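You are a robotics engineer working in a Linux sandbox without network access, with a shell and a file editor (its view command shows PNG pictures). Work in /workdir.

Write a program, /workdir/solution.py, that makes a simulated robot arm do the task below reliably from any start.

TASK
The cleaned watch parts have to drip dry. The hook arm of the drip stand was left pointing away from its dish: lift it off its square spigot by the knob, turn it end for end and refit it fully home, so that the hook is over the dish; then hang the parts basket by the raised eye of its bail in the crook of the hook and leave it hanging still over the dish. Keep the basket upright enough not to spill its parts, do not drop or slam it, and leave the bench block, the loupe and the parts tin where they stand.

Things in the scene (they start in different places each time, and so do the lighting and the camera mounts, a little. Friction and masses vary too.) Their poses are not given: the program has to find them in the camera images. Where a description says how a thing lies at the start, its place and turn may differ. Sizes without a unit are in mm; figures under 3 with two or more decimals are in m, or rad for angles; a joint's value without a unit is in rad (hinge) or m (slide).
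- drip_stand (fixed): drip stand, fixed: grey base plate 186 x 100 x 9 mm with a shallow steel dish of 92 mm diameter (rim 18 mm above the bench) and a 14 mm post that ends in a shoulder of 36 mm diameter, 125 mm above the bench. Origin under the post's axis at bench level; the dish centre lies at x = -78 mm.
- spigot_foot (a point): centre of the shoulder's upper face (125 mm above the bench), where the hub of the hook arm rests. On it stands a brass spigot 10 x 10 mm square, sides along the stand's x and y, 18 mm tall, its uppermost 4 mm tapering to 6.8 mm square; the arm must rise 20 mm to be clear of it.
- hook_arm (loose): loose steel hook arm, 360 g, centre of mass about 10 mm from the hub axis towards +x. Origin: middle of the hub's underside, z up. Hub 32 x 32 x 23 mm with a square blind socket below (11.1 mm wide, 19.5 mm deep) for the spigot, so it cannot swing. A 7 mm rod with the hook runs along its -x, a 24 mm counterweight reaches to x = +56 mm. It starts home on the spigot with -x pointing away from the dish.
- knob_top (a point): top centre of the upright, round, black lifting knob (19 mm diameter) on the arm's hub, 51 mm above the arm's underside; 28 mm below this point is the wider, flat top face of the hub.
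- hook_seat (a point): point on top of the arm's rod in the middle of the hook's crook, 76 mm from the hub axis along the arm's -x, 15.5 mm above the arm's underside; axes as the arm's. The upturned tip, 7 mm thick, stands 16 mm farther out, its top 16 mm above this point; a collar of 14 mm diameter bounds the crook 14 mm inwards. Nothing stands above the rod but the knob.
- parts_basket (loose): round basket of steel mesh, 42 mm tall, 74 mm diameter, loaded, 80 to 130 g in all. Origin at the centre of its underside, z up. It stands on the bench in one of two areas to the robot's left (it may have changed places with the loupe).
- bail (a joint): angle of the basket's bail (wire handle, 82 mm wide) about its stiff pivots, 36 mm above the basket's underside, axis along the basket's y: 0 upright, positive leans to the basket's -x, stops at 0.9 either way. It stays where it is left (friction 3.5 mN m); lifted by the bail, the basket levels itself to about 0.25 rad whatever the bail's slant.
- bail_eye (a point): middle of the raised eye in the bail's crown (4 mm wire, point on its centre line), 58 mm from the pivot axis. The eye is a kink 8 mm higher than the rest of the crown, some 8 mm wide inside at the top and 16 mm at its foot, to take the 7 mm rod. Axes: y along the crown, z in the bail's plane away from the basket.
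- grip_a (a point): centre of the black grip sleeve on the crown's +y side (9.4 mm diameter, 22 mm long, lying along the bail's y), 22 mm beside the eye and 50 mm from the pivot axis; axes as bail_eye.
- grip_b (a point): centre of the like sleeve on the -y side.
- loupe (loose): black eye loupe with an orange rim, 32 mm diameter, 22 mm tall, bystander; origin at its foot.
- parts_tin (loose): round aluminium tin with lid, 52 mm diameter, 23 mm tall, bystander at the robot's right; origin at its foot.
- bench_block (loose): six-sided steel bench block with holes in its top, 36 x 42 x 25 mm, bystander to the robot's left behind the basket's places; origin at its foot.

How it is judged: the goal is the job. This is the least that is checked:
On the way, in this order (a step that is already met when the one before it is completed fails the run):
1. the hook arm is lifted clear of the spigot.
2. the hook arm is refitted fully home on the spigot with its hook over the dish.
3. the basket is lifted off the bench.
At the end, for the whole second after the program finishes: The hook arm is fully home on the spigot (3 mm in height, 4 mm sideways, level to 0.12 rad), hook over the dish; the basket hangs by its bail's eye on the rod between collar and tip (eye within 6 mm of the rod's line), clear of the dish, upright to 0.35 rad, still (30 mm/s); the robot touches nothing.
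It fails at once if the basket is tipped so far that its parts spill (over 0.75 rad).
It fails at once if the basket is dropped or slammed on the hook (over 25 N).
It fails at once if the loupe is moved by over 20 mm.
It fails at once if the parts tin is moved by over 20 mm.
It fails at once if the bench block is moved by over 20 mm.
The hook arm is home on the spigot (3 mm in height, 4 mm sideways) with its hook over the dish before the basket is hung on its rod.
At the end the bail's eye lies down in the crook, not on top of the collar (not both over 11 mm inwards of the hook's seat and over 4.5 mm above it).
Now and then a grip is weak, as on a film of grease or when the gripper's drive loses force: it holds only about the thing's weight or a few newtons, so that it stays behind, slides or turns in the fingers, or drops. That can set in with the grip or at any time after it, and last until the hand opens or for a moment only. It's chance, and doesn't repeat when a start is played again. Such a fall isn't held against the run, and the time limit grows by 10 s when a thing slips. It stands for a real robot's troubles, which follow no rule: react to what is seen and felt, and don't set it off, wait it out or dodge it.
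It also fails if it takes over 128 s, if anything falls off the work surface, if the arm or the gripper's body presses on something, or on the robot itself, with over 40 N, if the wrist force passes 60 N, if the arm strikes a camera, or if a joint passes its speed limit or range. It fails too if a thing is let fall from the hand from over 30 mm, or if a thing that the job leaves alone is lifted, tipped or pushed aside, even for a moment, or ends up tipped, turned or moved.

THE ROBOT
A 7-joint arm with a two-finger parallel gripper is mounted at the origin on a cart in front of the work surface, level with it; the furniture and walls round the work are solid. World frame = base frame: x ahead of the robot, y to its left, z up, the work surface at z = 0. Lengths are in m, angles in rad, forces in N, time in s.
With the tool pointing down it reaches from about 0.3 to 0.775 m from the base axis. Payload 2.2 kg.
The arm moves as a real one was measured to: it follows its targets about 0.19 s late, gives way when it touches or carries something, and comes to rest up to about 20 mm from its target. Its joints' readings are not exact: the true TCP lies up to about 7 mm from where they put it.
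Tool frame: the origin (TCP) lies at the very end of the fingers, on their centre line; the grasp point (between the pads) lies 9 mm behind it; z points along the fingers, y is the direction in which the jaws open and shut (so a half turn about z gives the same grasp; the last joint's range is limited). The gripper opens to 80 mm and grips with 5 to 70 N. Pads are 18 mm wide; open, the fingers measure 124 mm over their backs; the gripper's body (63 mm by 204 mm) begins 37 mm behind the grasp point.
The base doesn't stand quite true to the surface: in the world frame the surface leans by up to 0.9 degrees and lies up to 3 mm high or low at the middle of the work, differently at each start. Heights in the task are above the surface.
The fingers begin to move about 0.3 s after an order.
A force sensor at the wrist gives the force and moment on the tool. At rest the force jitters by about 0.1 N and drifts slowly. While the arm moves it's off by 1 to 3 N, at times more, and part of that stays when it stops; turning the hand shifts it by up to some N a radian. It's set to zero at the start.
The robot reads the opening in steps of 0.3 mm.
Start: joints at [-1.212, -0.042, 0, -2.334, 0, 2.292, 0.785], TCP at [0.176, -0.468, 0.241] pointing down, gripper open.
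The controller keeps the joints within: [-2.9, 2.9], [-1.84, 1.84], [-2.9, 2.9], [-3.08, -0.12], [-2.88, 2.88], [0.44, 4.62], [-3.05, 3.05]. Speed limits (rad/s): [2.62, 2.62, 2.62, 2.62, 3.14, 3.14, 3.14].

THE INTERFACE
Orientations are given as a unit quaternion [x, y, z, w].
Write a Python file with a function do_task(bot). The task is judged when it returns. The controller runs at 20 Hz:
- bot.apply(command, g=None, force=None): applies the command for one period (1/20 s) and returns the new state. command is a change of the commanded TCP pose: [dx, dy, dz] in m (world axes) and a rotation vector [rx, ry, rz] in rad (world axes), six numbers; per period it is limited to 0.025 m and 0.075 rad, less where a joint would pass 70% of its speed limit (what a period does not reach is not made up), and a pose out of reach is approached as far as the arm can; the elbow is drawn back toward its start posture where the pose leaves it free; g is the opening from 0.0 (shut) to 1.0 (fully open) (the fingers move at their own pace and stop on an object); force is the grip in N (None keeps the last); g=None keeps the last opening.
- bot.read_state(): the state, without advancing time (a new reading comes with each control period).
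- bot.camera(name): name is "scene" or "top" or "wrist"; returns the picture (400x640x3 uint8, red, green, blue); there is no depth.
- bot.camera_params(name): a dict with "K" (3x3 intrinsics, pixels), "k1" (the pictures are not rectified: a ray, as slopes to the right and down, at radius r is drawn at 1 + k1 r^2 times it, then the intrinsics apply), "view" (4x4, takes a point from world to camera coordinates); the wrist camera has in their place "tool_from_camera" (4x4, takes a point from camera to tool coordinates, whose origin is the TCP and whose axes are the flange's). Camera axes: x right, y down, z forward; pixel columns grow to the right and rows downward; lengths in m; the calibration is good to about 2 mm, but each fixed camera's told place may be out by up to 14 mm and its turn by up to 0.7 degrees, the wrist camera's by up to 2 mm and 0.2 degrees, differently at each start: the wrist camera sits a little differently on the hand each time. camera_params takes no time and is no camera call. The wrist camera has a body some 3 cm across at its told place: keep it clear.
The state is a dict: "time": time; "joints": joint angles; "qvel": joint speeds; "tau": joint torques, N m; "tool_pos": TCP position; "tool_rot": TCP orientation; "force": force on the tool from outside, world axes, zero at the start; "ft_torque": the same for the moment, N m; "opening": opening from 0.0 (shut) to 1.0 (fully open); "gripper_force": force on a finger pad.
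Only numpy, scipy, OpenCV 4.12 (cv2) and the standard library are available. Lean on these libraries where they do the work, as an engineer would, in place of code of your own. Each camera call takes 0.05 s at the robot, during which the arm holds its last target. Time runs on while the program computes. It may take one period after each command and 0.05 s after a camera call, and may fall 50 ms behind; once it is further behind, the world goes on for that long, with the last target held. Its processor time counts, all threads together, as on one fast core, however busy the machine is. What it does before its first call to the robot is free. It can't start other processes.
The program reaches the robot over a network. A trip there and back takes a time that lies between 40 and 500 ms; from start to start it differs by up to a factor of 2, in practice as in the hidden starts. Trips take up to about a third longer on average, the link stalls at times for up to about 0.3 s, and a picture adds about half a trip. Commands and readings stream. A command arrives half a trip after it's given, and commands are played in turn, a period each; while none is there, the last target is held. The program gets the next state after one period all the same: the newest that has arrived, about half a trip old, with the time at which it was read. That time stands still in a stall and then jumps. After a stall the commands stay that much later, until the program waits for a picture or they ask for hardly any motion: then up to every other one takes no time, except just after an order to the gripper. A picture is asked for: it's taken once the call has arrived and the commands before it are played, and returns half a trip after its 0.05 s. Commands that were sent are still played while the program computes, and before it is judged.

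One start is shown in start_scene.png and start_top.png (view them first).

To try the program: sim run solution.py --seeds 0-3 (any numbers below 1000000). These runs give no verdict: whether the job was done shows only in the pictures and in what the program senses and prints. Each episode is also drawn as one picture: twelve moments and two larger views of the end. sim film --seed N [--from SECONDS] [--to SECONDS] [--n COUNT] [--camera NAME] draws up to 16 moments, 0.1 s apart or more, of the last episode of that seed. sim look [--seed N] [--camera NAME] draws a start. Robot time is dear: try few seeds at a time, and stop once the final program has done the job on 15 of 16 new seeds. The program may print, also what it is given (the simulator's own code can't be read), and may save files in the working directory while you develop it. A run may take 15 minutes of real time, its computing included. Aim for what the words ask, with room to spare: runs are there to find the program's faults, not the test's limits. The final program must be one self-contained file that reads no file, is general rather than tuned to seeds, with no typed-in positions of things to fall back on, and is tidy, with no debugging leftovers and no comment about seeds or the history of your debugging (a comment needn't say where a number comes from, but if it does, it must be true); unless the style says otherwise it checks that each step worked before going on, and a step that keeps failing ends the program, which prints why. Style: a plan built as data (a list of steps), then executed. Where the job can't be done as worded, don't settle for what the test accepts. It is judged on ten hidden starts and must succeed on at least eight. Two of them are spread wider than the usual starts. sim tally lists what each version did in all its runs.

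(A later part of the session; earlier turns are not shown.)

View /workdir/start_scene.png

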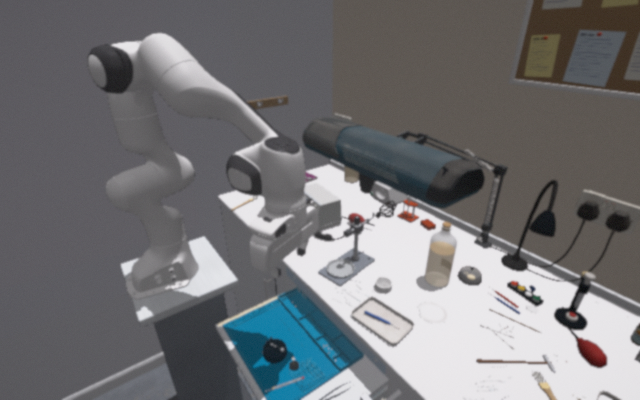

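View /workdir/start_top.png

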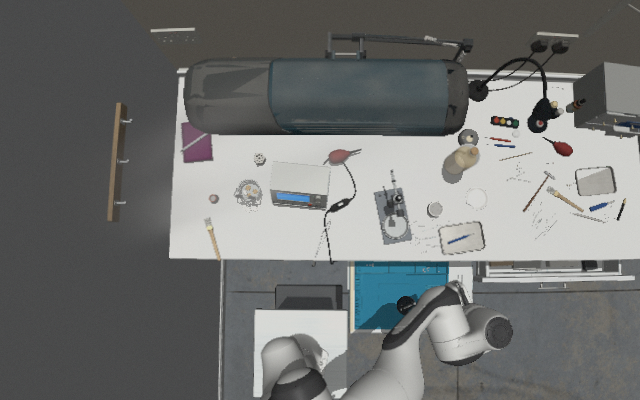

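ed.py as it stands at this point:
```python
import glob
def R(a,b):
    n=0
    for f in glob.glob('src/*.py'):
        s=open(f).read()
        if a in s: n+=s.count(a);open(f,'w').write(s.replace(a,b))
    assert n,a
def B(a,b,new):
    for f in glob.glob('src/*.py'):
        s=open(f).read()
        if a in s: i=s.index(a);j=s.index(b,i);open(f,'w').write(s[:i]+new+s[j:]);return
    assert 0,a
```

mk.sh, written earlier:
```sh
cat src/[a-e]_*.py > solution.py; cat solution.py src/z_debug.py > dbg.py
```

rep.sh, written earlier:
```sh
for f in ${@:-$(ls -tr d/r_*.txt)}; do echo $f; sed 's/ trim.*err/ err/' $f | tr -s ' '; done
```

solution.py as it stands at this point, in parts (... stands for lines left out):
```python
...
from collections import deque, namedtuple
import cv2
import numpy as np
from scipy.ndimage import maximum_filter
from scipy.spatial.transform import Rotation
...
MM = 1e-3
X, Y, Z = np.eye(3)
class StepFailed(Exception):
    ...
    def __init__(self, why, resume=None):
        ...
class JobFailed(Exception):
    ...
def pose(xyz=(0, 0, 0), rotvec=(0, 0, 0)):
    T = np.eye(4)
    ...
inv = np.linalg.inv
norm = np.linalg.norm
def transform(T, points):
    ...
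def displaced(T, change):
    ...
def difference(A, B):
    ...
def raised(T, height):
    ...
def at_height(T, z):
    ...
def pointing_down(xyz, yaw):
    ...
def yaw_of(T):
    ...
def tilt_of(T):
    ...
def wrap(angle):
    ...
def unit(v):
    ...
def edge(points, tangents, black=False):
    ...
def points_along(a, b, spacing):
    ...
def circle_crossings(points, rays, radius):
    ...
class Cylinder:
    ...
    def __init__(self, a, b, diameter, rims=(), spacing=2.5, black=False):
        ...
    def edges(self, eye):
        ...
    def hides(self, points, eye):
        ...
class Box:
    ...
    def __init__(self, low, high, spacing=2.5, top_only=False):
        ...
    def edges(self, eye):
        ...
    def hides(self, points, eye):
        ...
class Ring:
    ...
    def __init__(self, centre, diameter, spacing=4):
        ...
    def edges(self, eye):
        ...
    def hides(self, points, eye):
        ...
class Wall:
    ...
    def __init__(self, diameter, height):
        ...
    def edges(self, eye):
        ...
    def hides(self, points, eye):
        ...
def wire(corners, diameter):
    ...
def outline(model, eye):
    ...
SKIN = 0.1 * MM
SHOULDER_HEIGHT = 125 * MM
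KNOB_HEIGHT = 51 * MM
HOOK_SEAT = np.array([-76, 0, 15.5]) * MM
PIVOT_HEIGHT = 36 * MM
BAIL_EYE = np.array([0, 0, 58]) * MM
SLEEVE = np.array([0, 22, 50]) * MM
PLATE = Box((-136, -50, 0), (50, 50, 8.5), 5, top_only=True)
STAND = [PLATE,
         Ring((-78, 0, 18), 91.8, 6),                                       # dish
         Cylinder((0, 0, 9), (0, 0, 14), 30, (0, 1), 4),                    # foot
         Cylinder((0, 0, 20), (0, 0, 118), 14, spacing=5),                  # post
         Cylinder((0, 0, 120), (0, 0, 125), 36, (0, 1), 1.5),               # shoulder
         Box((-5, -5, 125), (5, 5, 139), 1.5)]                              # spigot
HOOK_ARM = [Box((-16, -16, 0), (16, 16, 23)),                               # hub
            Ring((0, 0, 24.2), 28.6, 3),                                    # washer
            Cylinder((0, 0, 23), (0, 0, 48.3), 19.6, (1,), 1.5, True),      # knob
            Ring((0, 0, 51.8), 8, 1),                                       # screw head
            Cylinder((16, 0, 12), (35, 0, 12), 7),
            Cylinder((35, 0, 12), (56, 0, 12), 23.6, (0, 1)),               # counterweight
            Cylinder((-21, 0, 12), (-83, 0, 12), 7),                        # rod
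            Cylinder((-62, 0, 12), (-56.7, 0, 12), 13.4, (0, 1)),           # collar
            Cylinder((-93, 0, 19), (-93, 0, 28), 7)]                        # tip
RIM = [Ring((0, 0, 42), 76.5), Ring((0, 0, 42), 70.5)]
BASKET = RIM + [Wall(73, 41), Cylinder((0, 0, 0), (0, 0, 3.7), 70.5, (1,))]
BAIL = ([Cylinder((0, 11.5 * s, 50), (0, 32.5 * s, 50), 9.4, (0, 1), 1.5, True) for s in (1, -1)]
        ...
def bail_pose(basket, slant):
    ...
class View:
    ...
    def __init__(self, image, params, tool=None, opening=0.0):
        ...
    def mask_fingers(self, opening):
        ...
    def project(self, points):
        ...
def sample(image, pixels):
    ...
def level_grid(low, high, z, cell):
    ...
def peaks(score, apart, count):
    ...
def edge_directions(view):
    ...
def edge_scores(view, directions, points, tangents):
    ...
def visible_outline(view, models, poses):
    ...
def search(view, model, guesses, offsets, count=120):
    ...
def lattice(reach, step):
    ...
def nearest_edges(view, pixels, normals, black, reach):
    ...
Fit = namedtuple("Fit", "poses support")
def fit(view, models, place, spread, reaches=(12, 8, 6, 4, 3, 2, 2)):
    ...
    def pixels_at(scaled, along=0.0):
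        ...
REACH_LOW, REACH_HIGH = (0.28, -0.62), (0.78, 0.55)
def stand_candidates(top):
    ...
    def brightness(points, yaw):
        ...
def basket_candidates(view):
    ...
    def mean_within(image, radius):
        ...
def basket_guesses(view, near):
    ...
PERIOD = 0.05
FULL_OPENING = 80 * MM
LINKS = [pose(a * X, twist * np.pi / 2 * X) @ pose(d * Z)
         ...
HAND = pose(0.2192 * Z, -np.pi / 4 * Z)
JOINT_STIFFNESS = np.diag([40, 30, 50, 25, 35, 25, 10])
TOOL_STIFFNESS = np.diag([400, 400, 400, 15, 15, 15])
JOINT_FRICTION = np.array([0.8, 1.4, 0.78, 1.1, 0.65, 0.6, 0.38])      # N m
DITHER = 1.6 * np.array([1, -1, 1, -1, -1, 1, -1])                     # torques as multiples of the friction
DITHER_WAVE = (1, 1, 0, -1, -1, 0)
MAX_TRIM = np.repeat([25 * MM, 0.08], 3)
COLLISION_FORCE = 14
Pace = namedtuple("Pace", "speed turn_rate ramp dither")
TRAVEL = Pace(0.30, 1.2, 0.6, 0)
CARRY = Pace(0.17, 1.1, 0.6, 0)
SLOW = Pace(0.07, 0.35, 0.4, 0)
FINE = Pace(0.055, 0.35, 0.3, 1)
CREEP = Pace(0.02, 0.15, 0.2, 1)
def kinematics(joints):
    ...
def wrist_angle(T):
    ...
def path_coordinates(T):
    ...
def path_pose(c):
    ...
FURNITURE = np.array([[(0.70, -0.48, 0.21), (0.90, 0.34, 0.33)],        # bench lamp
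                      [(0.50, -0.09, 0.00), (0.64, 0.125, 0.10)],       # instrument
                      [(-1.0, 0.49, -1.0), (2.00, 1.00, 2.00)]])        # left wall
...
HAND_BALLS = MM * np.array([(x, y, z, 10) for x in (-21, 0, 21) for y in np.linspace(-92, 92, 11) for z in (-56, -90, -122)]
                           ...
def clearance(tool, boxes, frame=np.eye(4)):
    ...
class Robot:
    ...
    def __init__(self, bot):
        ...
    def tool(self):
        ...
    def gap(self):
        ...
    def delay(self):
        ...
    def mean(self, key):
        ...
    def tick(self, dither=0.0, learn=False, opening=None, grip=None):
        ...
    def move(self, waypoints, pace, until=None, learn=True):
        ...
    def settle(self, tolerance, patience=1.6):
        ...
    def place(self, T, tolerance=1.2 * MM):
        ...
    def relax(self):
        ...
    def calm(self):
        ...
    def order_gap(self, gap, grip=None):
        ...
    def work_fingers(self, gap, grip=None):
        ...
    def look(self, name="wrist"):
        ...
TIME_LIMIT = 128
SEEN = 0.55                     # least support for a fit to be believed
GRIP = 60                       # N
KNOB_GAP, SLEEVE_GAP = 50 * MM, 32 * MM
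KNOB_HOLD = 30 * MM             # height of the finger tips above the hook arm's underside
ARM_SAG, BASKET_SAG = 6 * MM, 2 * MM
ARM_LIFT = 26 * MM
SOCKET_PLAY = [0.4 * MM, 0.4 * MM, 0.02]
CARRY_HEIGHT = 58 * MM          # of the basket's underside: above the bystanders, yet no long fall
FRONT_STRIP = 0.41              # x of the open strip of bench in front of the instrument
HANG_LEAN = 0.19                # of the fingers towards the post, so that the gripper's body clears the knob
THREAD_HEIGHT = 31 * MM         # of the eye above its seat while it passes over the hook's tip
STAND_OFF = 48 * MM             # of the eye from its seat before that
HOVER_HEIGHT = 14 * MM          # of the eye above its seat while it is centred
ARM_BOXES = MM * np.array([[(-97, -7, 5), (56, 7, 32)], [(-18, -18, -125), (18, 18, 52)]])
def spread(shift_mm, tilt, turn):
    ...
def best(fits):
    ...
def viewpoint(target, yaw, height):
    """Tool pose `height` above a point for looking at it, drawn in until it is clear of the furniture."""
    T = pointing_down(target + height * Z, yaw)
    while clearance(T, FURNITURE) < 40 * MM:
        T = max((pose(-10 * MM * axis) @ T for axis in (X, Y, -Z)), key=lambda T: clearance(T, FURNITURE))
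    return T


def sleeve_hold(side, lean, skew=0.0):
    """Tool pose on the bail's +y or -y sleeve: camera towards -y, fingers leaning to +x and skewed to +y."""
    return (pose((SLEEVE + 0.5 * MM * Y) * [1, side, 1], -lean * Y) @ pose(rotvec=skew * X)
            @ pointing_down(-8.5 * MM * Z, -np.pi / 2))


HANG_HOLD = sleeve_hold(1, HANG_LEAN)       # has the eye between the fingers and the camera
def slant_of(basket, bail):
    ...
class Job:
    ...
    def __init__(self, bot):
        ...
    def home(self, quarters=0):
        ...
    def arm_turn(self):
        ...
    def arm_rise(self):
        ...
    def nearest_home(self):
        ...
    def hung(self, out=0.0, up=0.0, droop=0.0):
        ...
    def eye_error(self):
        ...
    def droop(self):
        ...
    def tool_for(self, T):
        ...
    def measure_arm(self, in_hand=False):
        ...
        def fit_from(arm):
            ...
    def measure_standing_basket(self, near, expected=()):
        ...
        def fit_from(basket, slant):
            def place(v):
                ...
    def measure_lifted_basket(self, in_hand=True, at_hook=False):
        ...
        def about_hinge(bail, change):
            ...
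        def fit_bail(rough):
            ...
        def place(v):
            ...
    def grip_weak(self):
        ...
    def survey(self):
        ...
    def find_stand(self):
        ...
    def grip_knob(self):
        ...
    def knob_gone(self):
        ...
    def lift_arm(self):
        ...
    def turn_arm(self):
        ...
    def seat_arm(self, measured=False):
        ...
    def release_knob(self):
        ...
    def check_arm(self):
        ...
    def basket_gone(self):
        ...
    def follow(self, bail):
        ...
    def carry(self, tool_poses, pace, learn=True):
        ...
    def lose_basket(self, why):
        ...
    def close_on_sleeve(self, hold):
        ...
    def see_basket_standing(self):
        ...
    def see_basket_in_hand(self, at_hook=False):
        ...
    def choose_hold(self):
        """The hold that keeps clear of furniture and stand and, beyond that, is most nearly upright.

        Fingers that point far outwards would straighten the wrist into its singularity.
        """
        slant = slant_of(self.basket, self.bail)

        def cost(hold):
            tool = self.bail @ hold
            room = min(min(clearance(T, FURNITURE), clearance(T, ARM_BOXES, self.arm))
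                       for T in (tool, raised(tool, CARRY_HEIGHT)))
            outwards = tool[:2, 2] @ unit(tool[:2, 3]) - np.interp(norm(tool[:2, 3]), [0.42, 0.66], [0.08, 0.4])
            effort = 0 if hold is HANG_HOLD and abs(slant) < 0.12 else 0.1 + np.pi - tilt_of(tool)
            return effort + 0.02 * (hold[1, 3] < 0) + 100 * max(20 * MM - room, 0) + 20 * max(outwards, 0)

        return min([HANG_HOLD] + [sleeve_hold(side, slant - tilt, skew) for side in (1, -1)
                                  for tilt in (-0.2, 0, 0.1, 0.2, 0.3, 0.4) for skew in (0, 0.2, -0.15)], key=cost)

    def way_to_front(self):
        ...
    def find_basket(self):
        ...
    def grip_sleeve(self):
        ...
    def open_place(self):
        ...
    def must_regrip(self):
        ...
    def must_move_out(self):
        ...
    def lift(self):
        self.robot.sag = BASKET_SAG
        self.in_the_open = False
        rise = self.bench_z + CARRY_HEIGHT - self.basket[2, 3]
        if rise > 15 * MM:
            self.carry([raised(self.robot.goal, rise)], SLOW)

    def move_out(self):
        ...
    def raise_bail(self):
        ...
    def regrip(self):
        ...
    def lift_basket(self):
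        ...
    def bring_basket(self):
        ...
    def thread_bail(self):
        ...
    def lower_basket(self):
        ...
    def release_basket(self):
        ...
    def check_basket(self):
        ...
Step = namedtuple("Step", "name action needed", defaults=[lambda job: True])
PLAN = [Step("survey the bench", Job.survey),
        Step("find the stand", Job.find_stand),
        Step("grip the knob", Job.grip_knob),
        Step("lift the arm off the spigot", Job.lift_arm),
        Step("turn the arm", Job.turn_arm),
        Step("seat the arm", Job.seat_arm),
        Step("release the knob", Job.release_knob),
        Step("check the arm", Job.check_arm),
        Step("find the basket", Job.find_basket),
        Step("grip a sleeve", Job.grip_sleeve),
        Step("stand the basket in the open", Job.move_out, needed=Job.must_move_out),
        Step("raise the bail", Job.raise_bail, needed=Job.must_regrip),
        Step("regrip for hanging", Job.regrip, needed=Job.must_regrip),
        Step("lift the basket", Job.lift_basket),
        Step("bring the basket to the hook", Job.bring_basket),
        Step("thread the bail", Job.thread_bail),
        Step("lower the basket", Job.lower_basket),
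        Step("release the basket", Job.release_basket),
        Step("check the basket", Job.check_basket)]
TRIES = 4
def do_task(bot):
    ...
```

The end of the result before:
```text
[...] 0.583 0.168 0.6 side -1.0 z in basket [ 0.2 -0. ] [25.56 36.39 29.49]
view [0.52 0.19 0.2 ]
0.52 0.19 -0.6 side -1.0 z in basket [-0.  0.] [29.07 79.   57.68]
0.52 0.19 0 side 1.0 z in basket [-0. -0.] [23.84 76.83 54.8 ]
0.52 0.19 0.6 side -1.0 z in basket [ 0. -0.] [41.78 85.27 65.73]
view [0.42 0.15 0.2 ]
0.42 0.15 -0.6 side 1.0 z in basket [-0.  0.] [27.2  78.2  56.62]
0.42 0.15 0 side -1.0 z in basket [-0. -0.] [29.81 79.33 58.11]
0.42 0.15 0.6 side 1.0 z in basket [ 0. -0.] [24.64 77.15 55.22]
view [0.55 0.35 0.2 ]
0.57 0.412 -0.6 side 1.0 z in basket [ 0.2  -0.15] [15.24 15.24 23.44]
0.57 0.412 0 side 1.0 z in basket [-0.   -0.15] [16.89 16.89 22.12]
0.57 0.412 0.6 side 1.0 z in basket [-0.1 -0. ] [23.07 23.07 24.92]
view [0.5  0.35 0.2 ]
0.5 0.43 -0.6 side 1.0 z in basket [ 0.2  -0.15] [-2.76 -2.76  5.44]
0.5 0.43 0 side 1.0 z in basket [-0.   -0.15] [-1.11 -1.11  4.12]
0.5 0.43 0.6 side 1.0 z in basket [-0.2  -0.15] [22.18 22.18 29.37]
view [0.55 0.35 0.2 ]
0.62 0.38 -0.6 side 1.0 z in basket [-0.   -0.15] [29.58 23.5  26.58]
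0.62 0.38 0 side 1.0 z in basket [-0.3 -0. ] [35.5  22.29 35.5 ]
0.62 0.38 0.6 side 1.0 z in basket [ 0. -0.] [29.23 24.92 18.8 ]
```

```bash
cd /workdir; python3 - <<'E'
from ed import *
R("for T in (tool, raised(tool, CARRY_HEIGHT)))","for T in (tool, *lifting(tool, CARRY_HEIGHT), bail_pose(self.open_place(), 0) @ hold))")
R("def sleeve_hold",'''def lifting(tool, rise):
    """Tool poses that lift the basket: straight up past the bystanders, then also back from the lamp."""
    back = np.clip(tool[0, 3] - 0.56, 0, 35 * MM)
    return [raised(tool, 0.6 * rise), pose(-back * X) @ raised(tool, rise)]


def sleeve_hold''')
R("self.carry([raised(self.robot.goal, rise)], SLOW)","self.carry(lifting(self.robot.goal, rise), SLOW)")
R("for tilt in (-0.2, 0, 0.1, 0.2, 0.3, 0.4) for skew in (0, 0.2, -0.15)], key=cost)","for tilt in (-0.2, -0.1, 0, 0.1, 0.2, 0.3, 0.4) if abs(slant - tilt) < 0.75\n                                  for skew in (0, 0.2, -0.15)], key=cost)")
E
sh mk.sh; rm d/r_*; sim run dbg.py --seeds 48,51,29,38 | cut -c1-200; for f in d/r_*.txt; do echo $f; sh rep.sh $f | sed -n '/seat the arm/,$p'; done
```

```text
seed 48: stopped at 0.00 s: the program stopped with an error, or used up its computing time (0.0 s)
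  peaks (forces smoothed over 0.04 s; joint_speed as a share of its limit): {'wrist_N': 0.0, 'joint_speed': 0.0}
  printed:
    Traceback (most recent call last):
      File "/workdir/dbg.py", line 1282, in do_task
        finally: print(_LOG['txt'][-1]);open(f'd/r_{k}.txt','w').write('\n'.join(_LOG['txt'])+'\n');pickle.dump(_LOG,open(f'd/r_{k}.pkl','wb'))
                       ~~~~~~~~~~~^^^^
    IndexError: list index out of range
    id 15839
    Traceback (most recent call last):
      File "/workdir/dbg.py", line 1280, in do_task
        try: _do(bot)
             ~~~^^^^^
      File "/workdir/dbg.py", line 1216, in do_task
        step.action(job)
        ~~~~~~~~~~~^^^^^
      File "/workdir/dbg.py", line 1257, in f
        _LOG.setdefault('txt',[]).append(f"{r.state['time']:.1f} {s.name} | F {r.force} gap {r.gap*1e3:.1f} gf {r.state['gripper_force']:.0f} trim {r.trim*1e3} err {difference(r.goal,r.tool)[:3]*1e3} 
                                                                               ^^^^^^^
    AttributeError: 'Robot' object has no attribute 'force'
seed 51: stopped at 0.00 s: the program stopped with an error, or used up its computing time (0.0 s)
  peaks (forces smoothed over 0.04 s; joint_speed as a share of its limit): {'wrist_N': 0.0, 'joint_speed': 0.0}
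  printed:
    Traceback (most recent call last):
      File "/workdir/dbg.py", line 1282, in do_task
        finally: print(_LOG['txt'][-1]);open(f'd/r_{k}.txt','w').write('\n'.join(_LOG['txt'])+'\n');pickle.dump(_LOG,open(f'd/r_{k}.pkl','wb'))
                       ~~~~~~~~~~~^^^^
    IndexError: list index out of range
    id 76415
    Traceback (most recent call last):
      File "/workdir/dbg.py", line 1280, in do_task
        try: _do(bot)
             ~~~^^^^^
      File "/workdir/dbg.py", line 1216, in do_task
        step.action(job)
        ~~~~~~~~~~~^^^^^
      File "/workdir/dbg.py", line 1257, in f
        _LOG.setdefault('txt',[]).append(f"{r.state['time']:.1f} {s.name} | F {r.force} gap {r.gap*1e3:.1f} gf {r.state['gripper_force']:.0f} trim {r.trim*1e3} err {difference(r.goal,r.tool)[:3]*1e3} 
                                                                               ^^^^^^^
    AttributeError: 'Robot' object has no attribute 'force'
seed 29: stopped at 0.00 s: the program stopped with an error, or used up its computing time (0.0 s)
  peaks (forces smoothed over 0.04 s; joint_speed as a share of its limit): {'wrist_N': 0.0, 'joint_speed': 0.0}
  printed:
    Traceback (most recent call last):
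      File "/workdir/dbg.py", line 1282, in do_task
        finally: print(_LOG['txt'][-1]);open(f'd/r_{k}.txt','w').write('\n'.join(_LOG['txt'])+'\n');pickle.dump(_LOG,open(f'd/r_{k}.pkl','wb'))
                       ~~~~~~~~~~~^^^^
    IndexError: list index out of range
    id 515
    Traceback (most recent call last):
      File "/workdir/dbg.py", line 1280, in do_task
        try: _do(bot)
             ~~~^^^^^
      File "/workdir/dbg.py", line 1216, in do_task
        step.action(job)
        ~~~~~~~~~~~^^^^^
      File "/workdir/dbg.py", line 1257, in f
        _LOG.setdefault('txt',[]).append(f"{r.state['time']:.1f} {s.name} | F {r.force} gap {r.gap*1e3:.1f} gf {r.state['gripper_force']:.0f} trim {r.trim*1e3} err {difference(r.goal,r.tool)[:3]*1e3} 
                                                                               ^^^^^^^
    AttributeError: 'Robot' object has no attribute 'force'
seed 38: stopped at 0.00 s: the program stopped with an error, or used up its computing time (0.0 s)
  peaks (forces smoothed over 0.04 s; joint_speed as a share of its limit): {'wrist_N': 0.0, 'joint_speed': 0.0}
  printed:
    Traceback (most recent call last):
      File "/workdir/dbg.py", line 1282, in do_task
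        finally: print(_LOG['txt'][-1]);open(f'd/r_{k}.txt','w').write('\n'.join(_LOG['txt'])+'\n');pickle.dump(_LOG,open(f'd/r_{k}.pkl','wb'))
                       ~~~~~~~~~~~^^^^
    IndexError: list index out of range
    id 54239
    Traceback (most recent call last):
      File "/workdir/dbg.py", line 1280, in do_task
        try: _do(bot)
             ~~~^^^^^
      File "/workdir/dbg.py", line 1216, in do_task
        step.action(job)
        ~~~~~~~~~~~^^^^^
      File "/workdir/dbg.py", line 1257, in f
        _LOG.setdefault('txt',[]).append(f"{r.state['time']:.1f} {s.name} | F {r.force} gap {r.gap*1e3:.1f} gf {r.state['gripper_force']:.0f} trim {r.trim*1e3} err {difference(r.goal,r.tool)[:3]*1e3} 
                                                                               ^^^^^^^
    AttributeError: 'Robot' object has no attribute 'force'
4 run
d/r_*.txt
sed: can't read d/r_*.txt: No such file or directory
```

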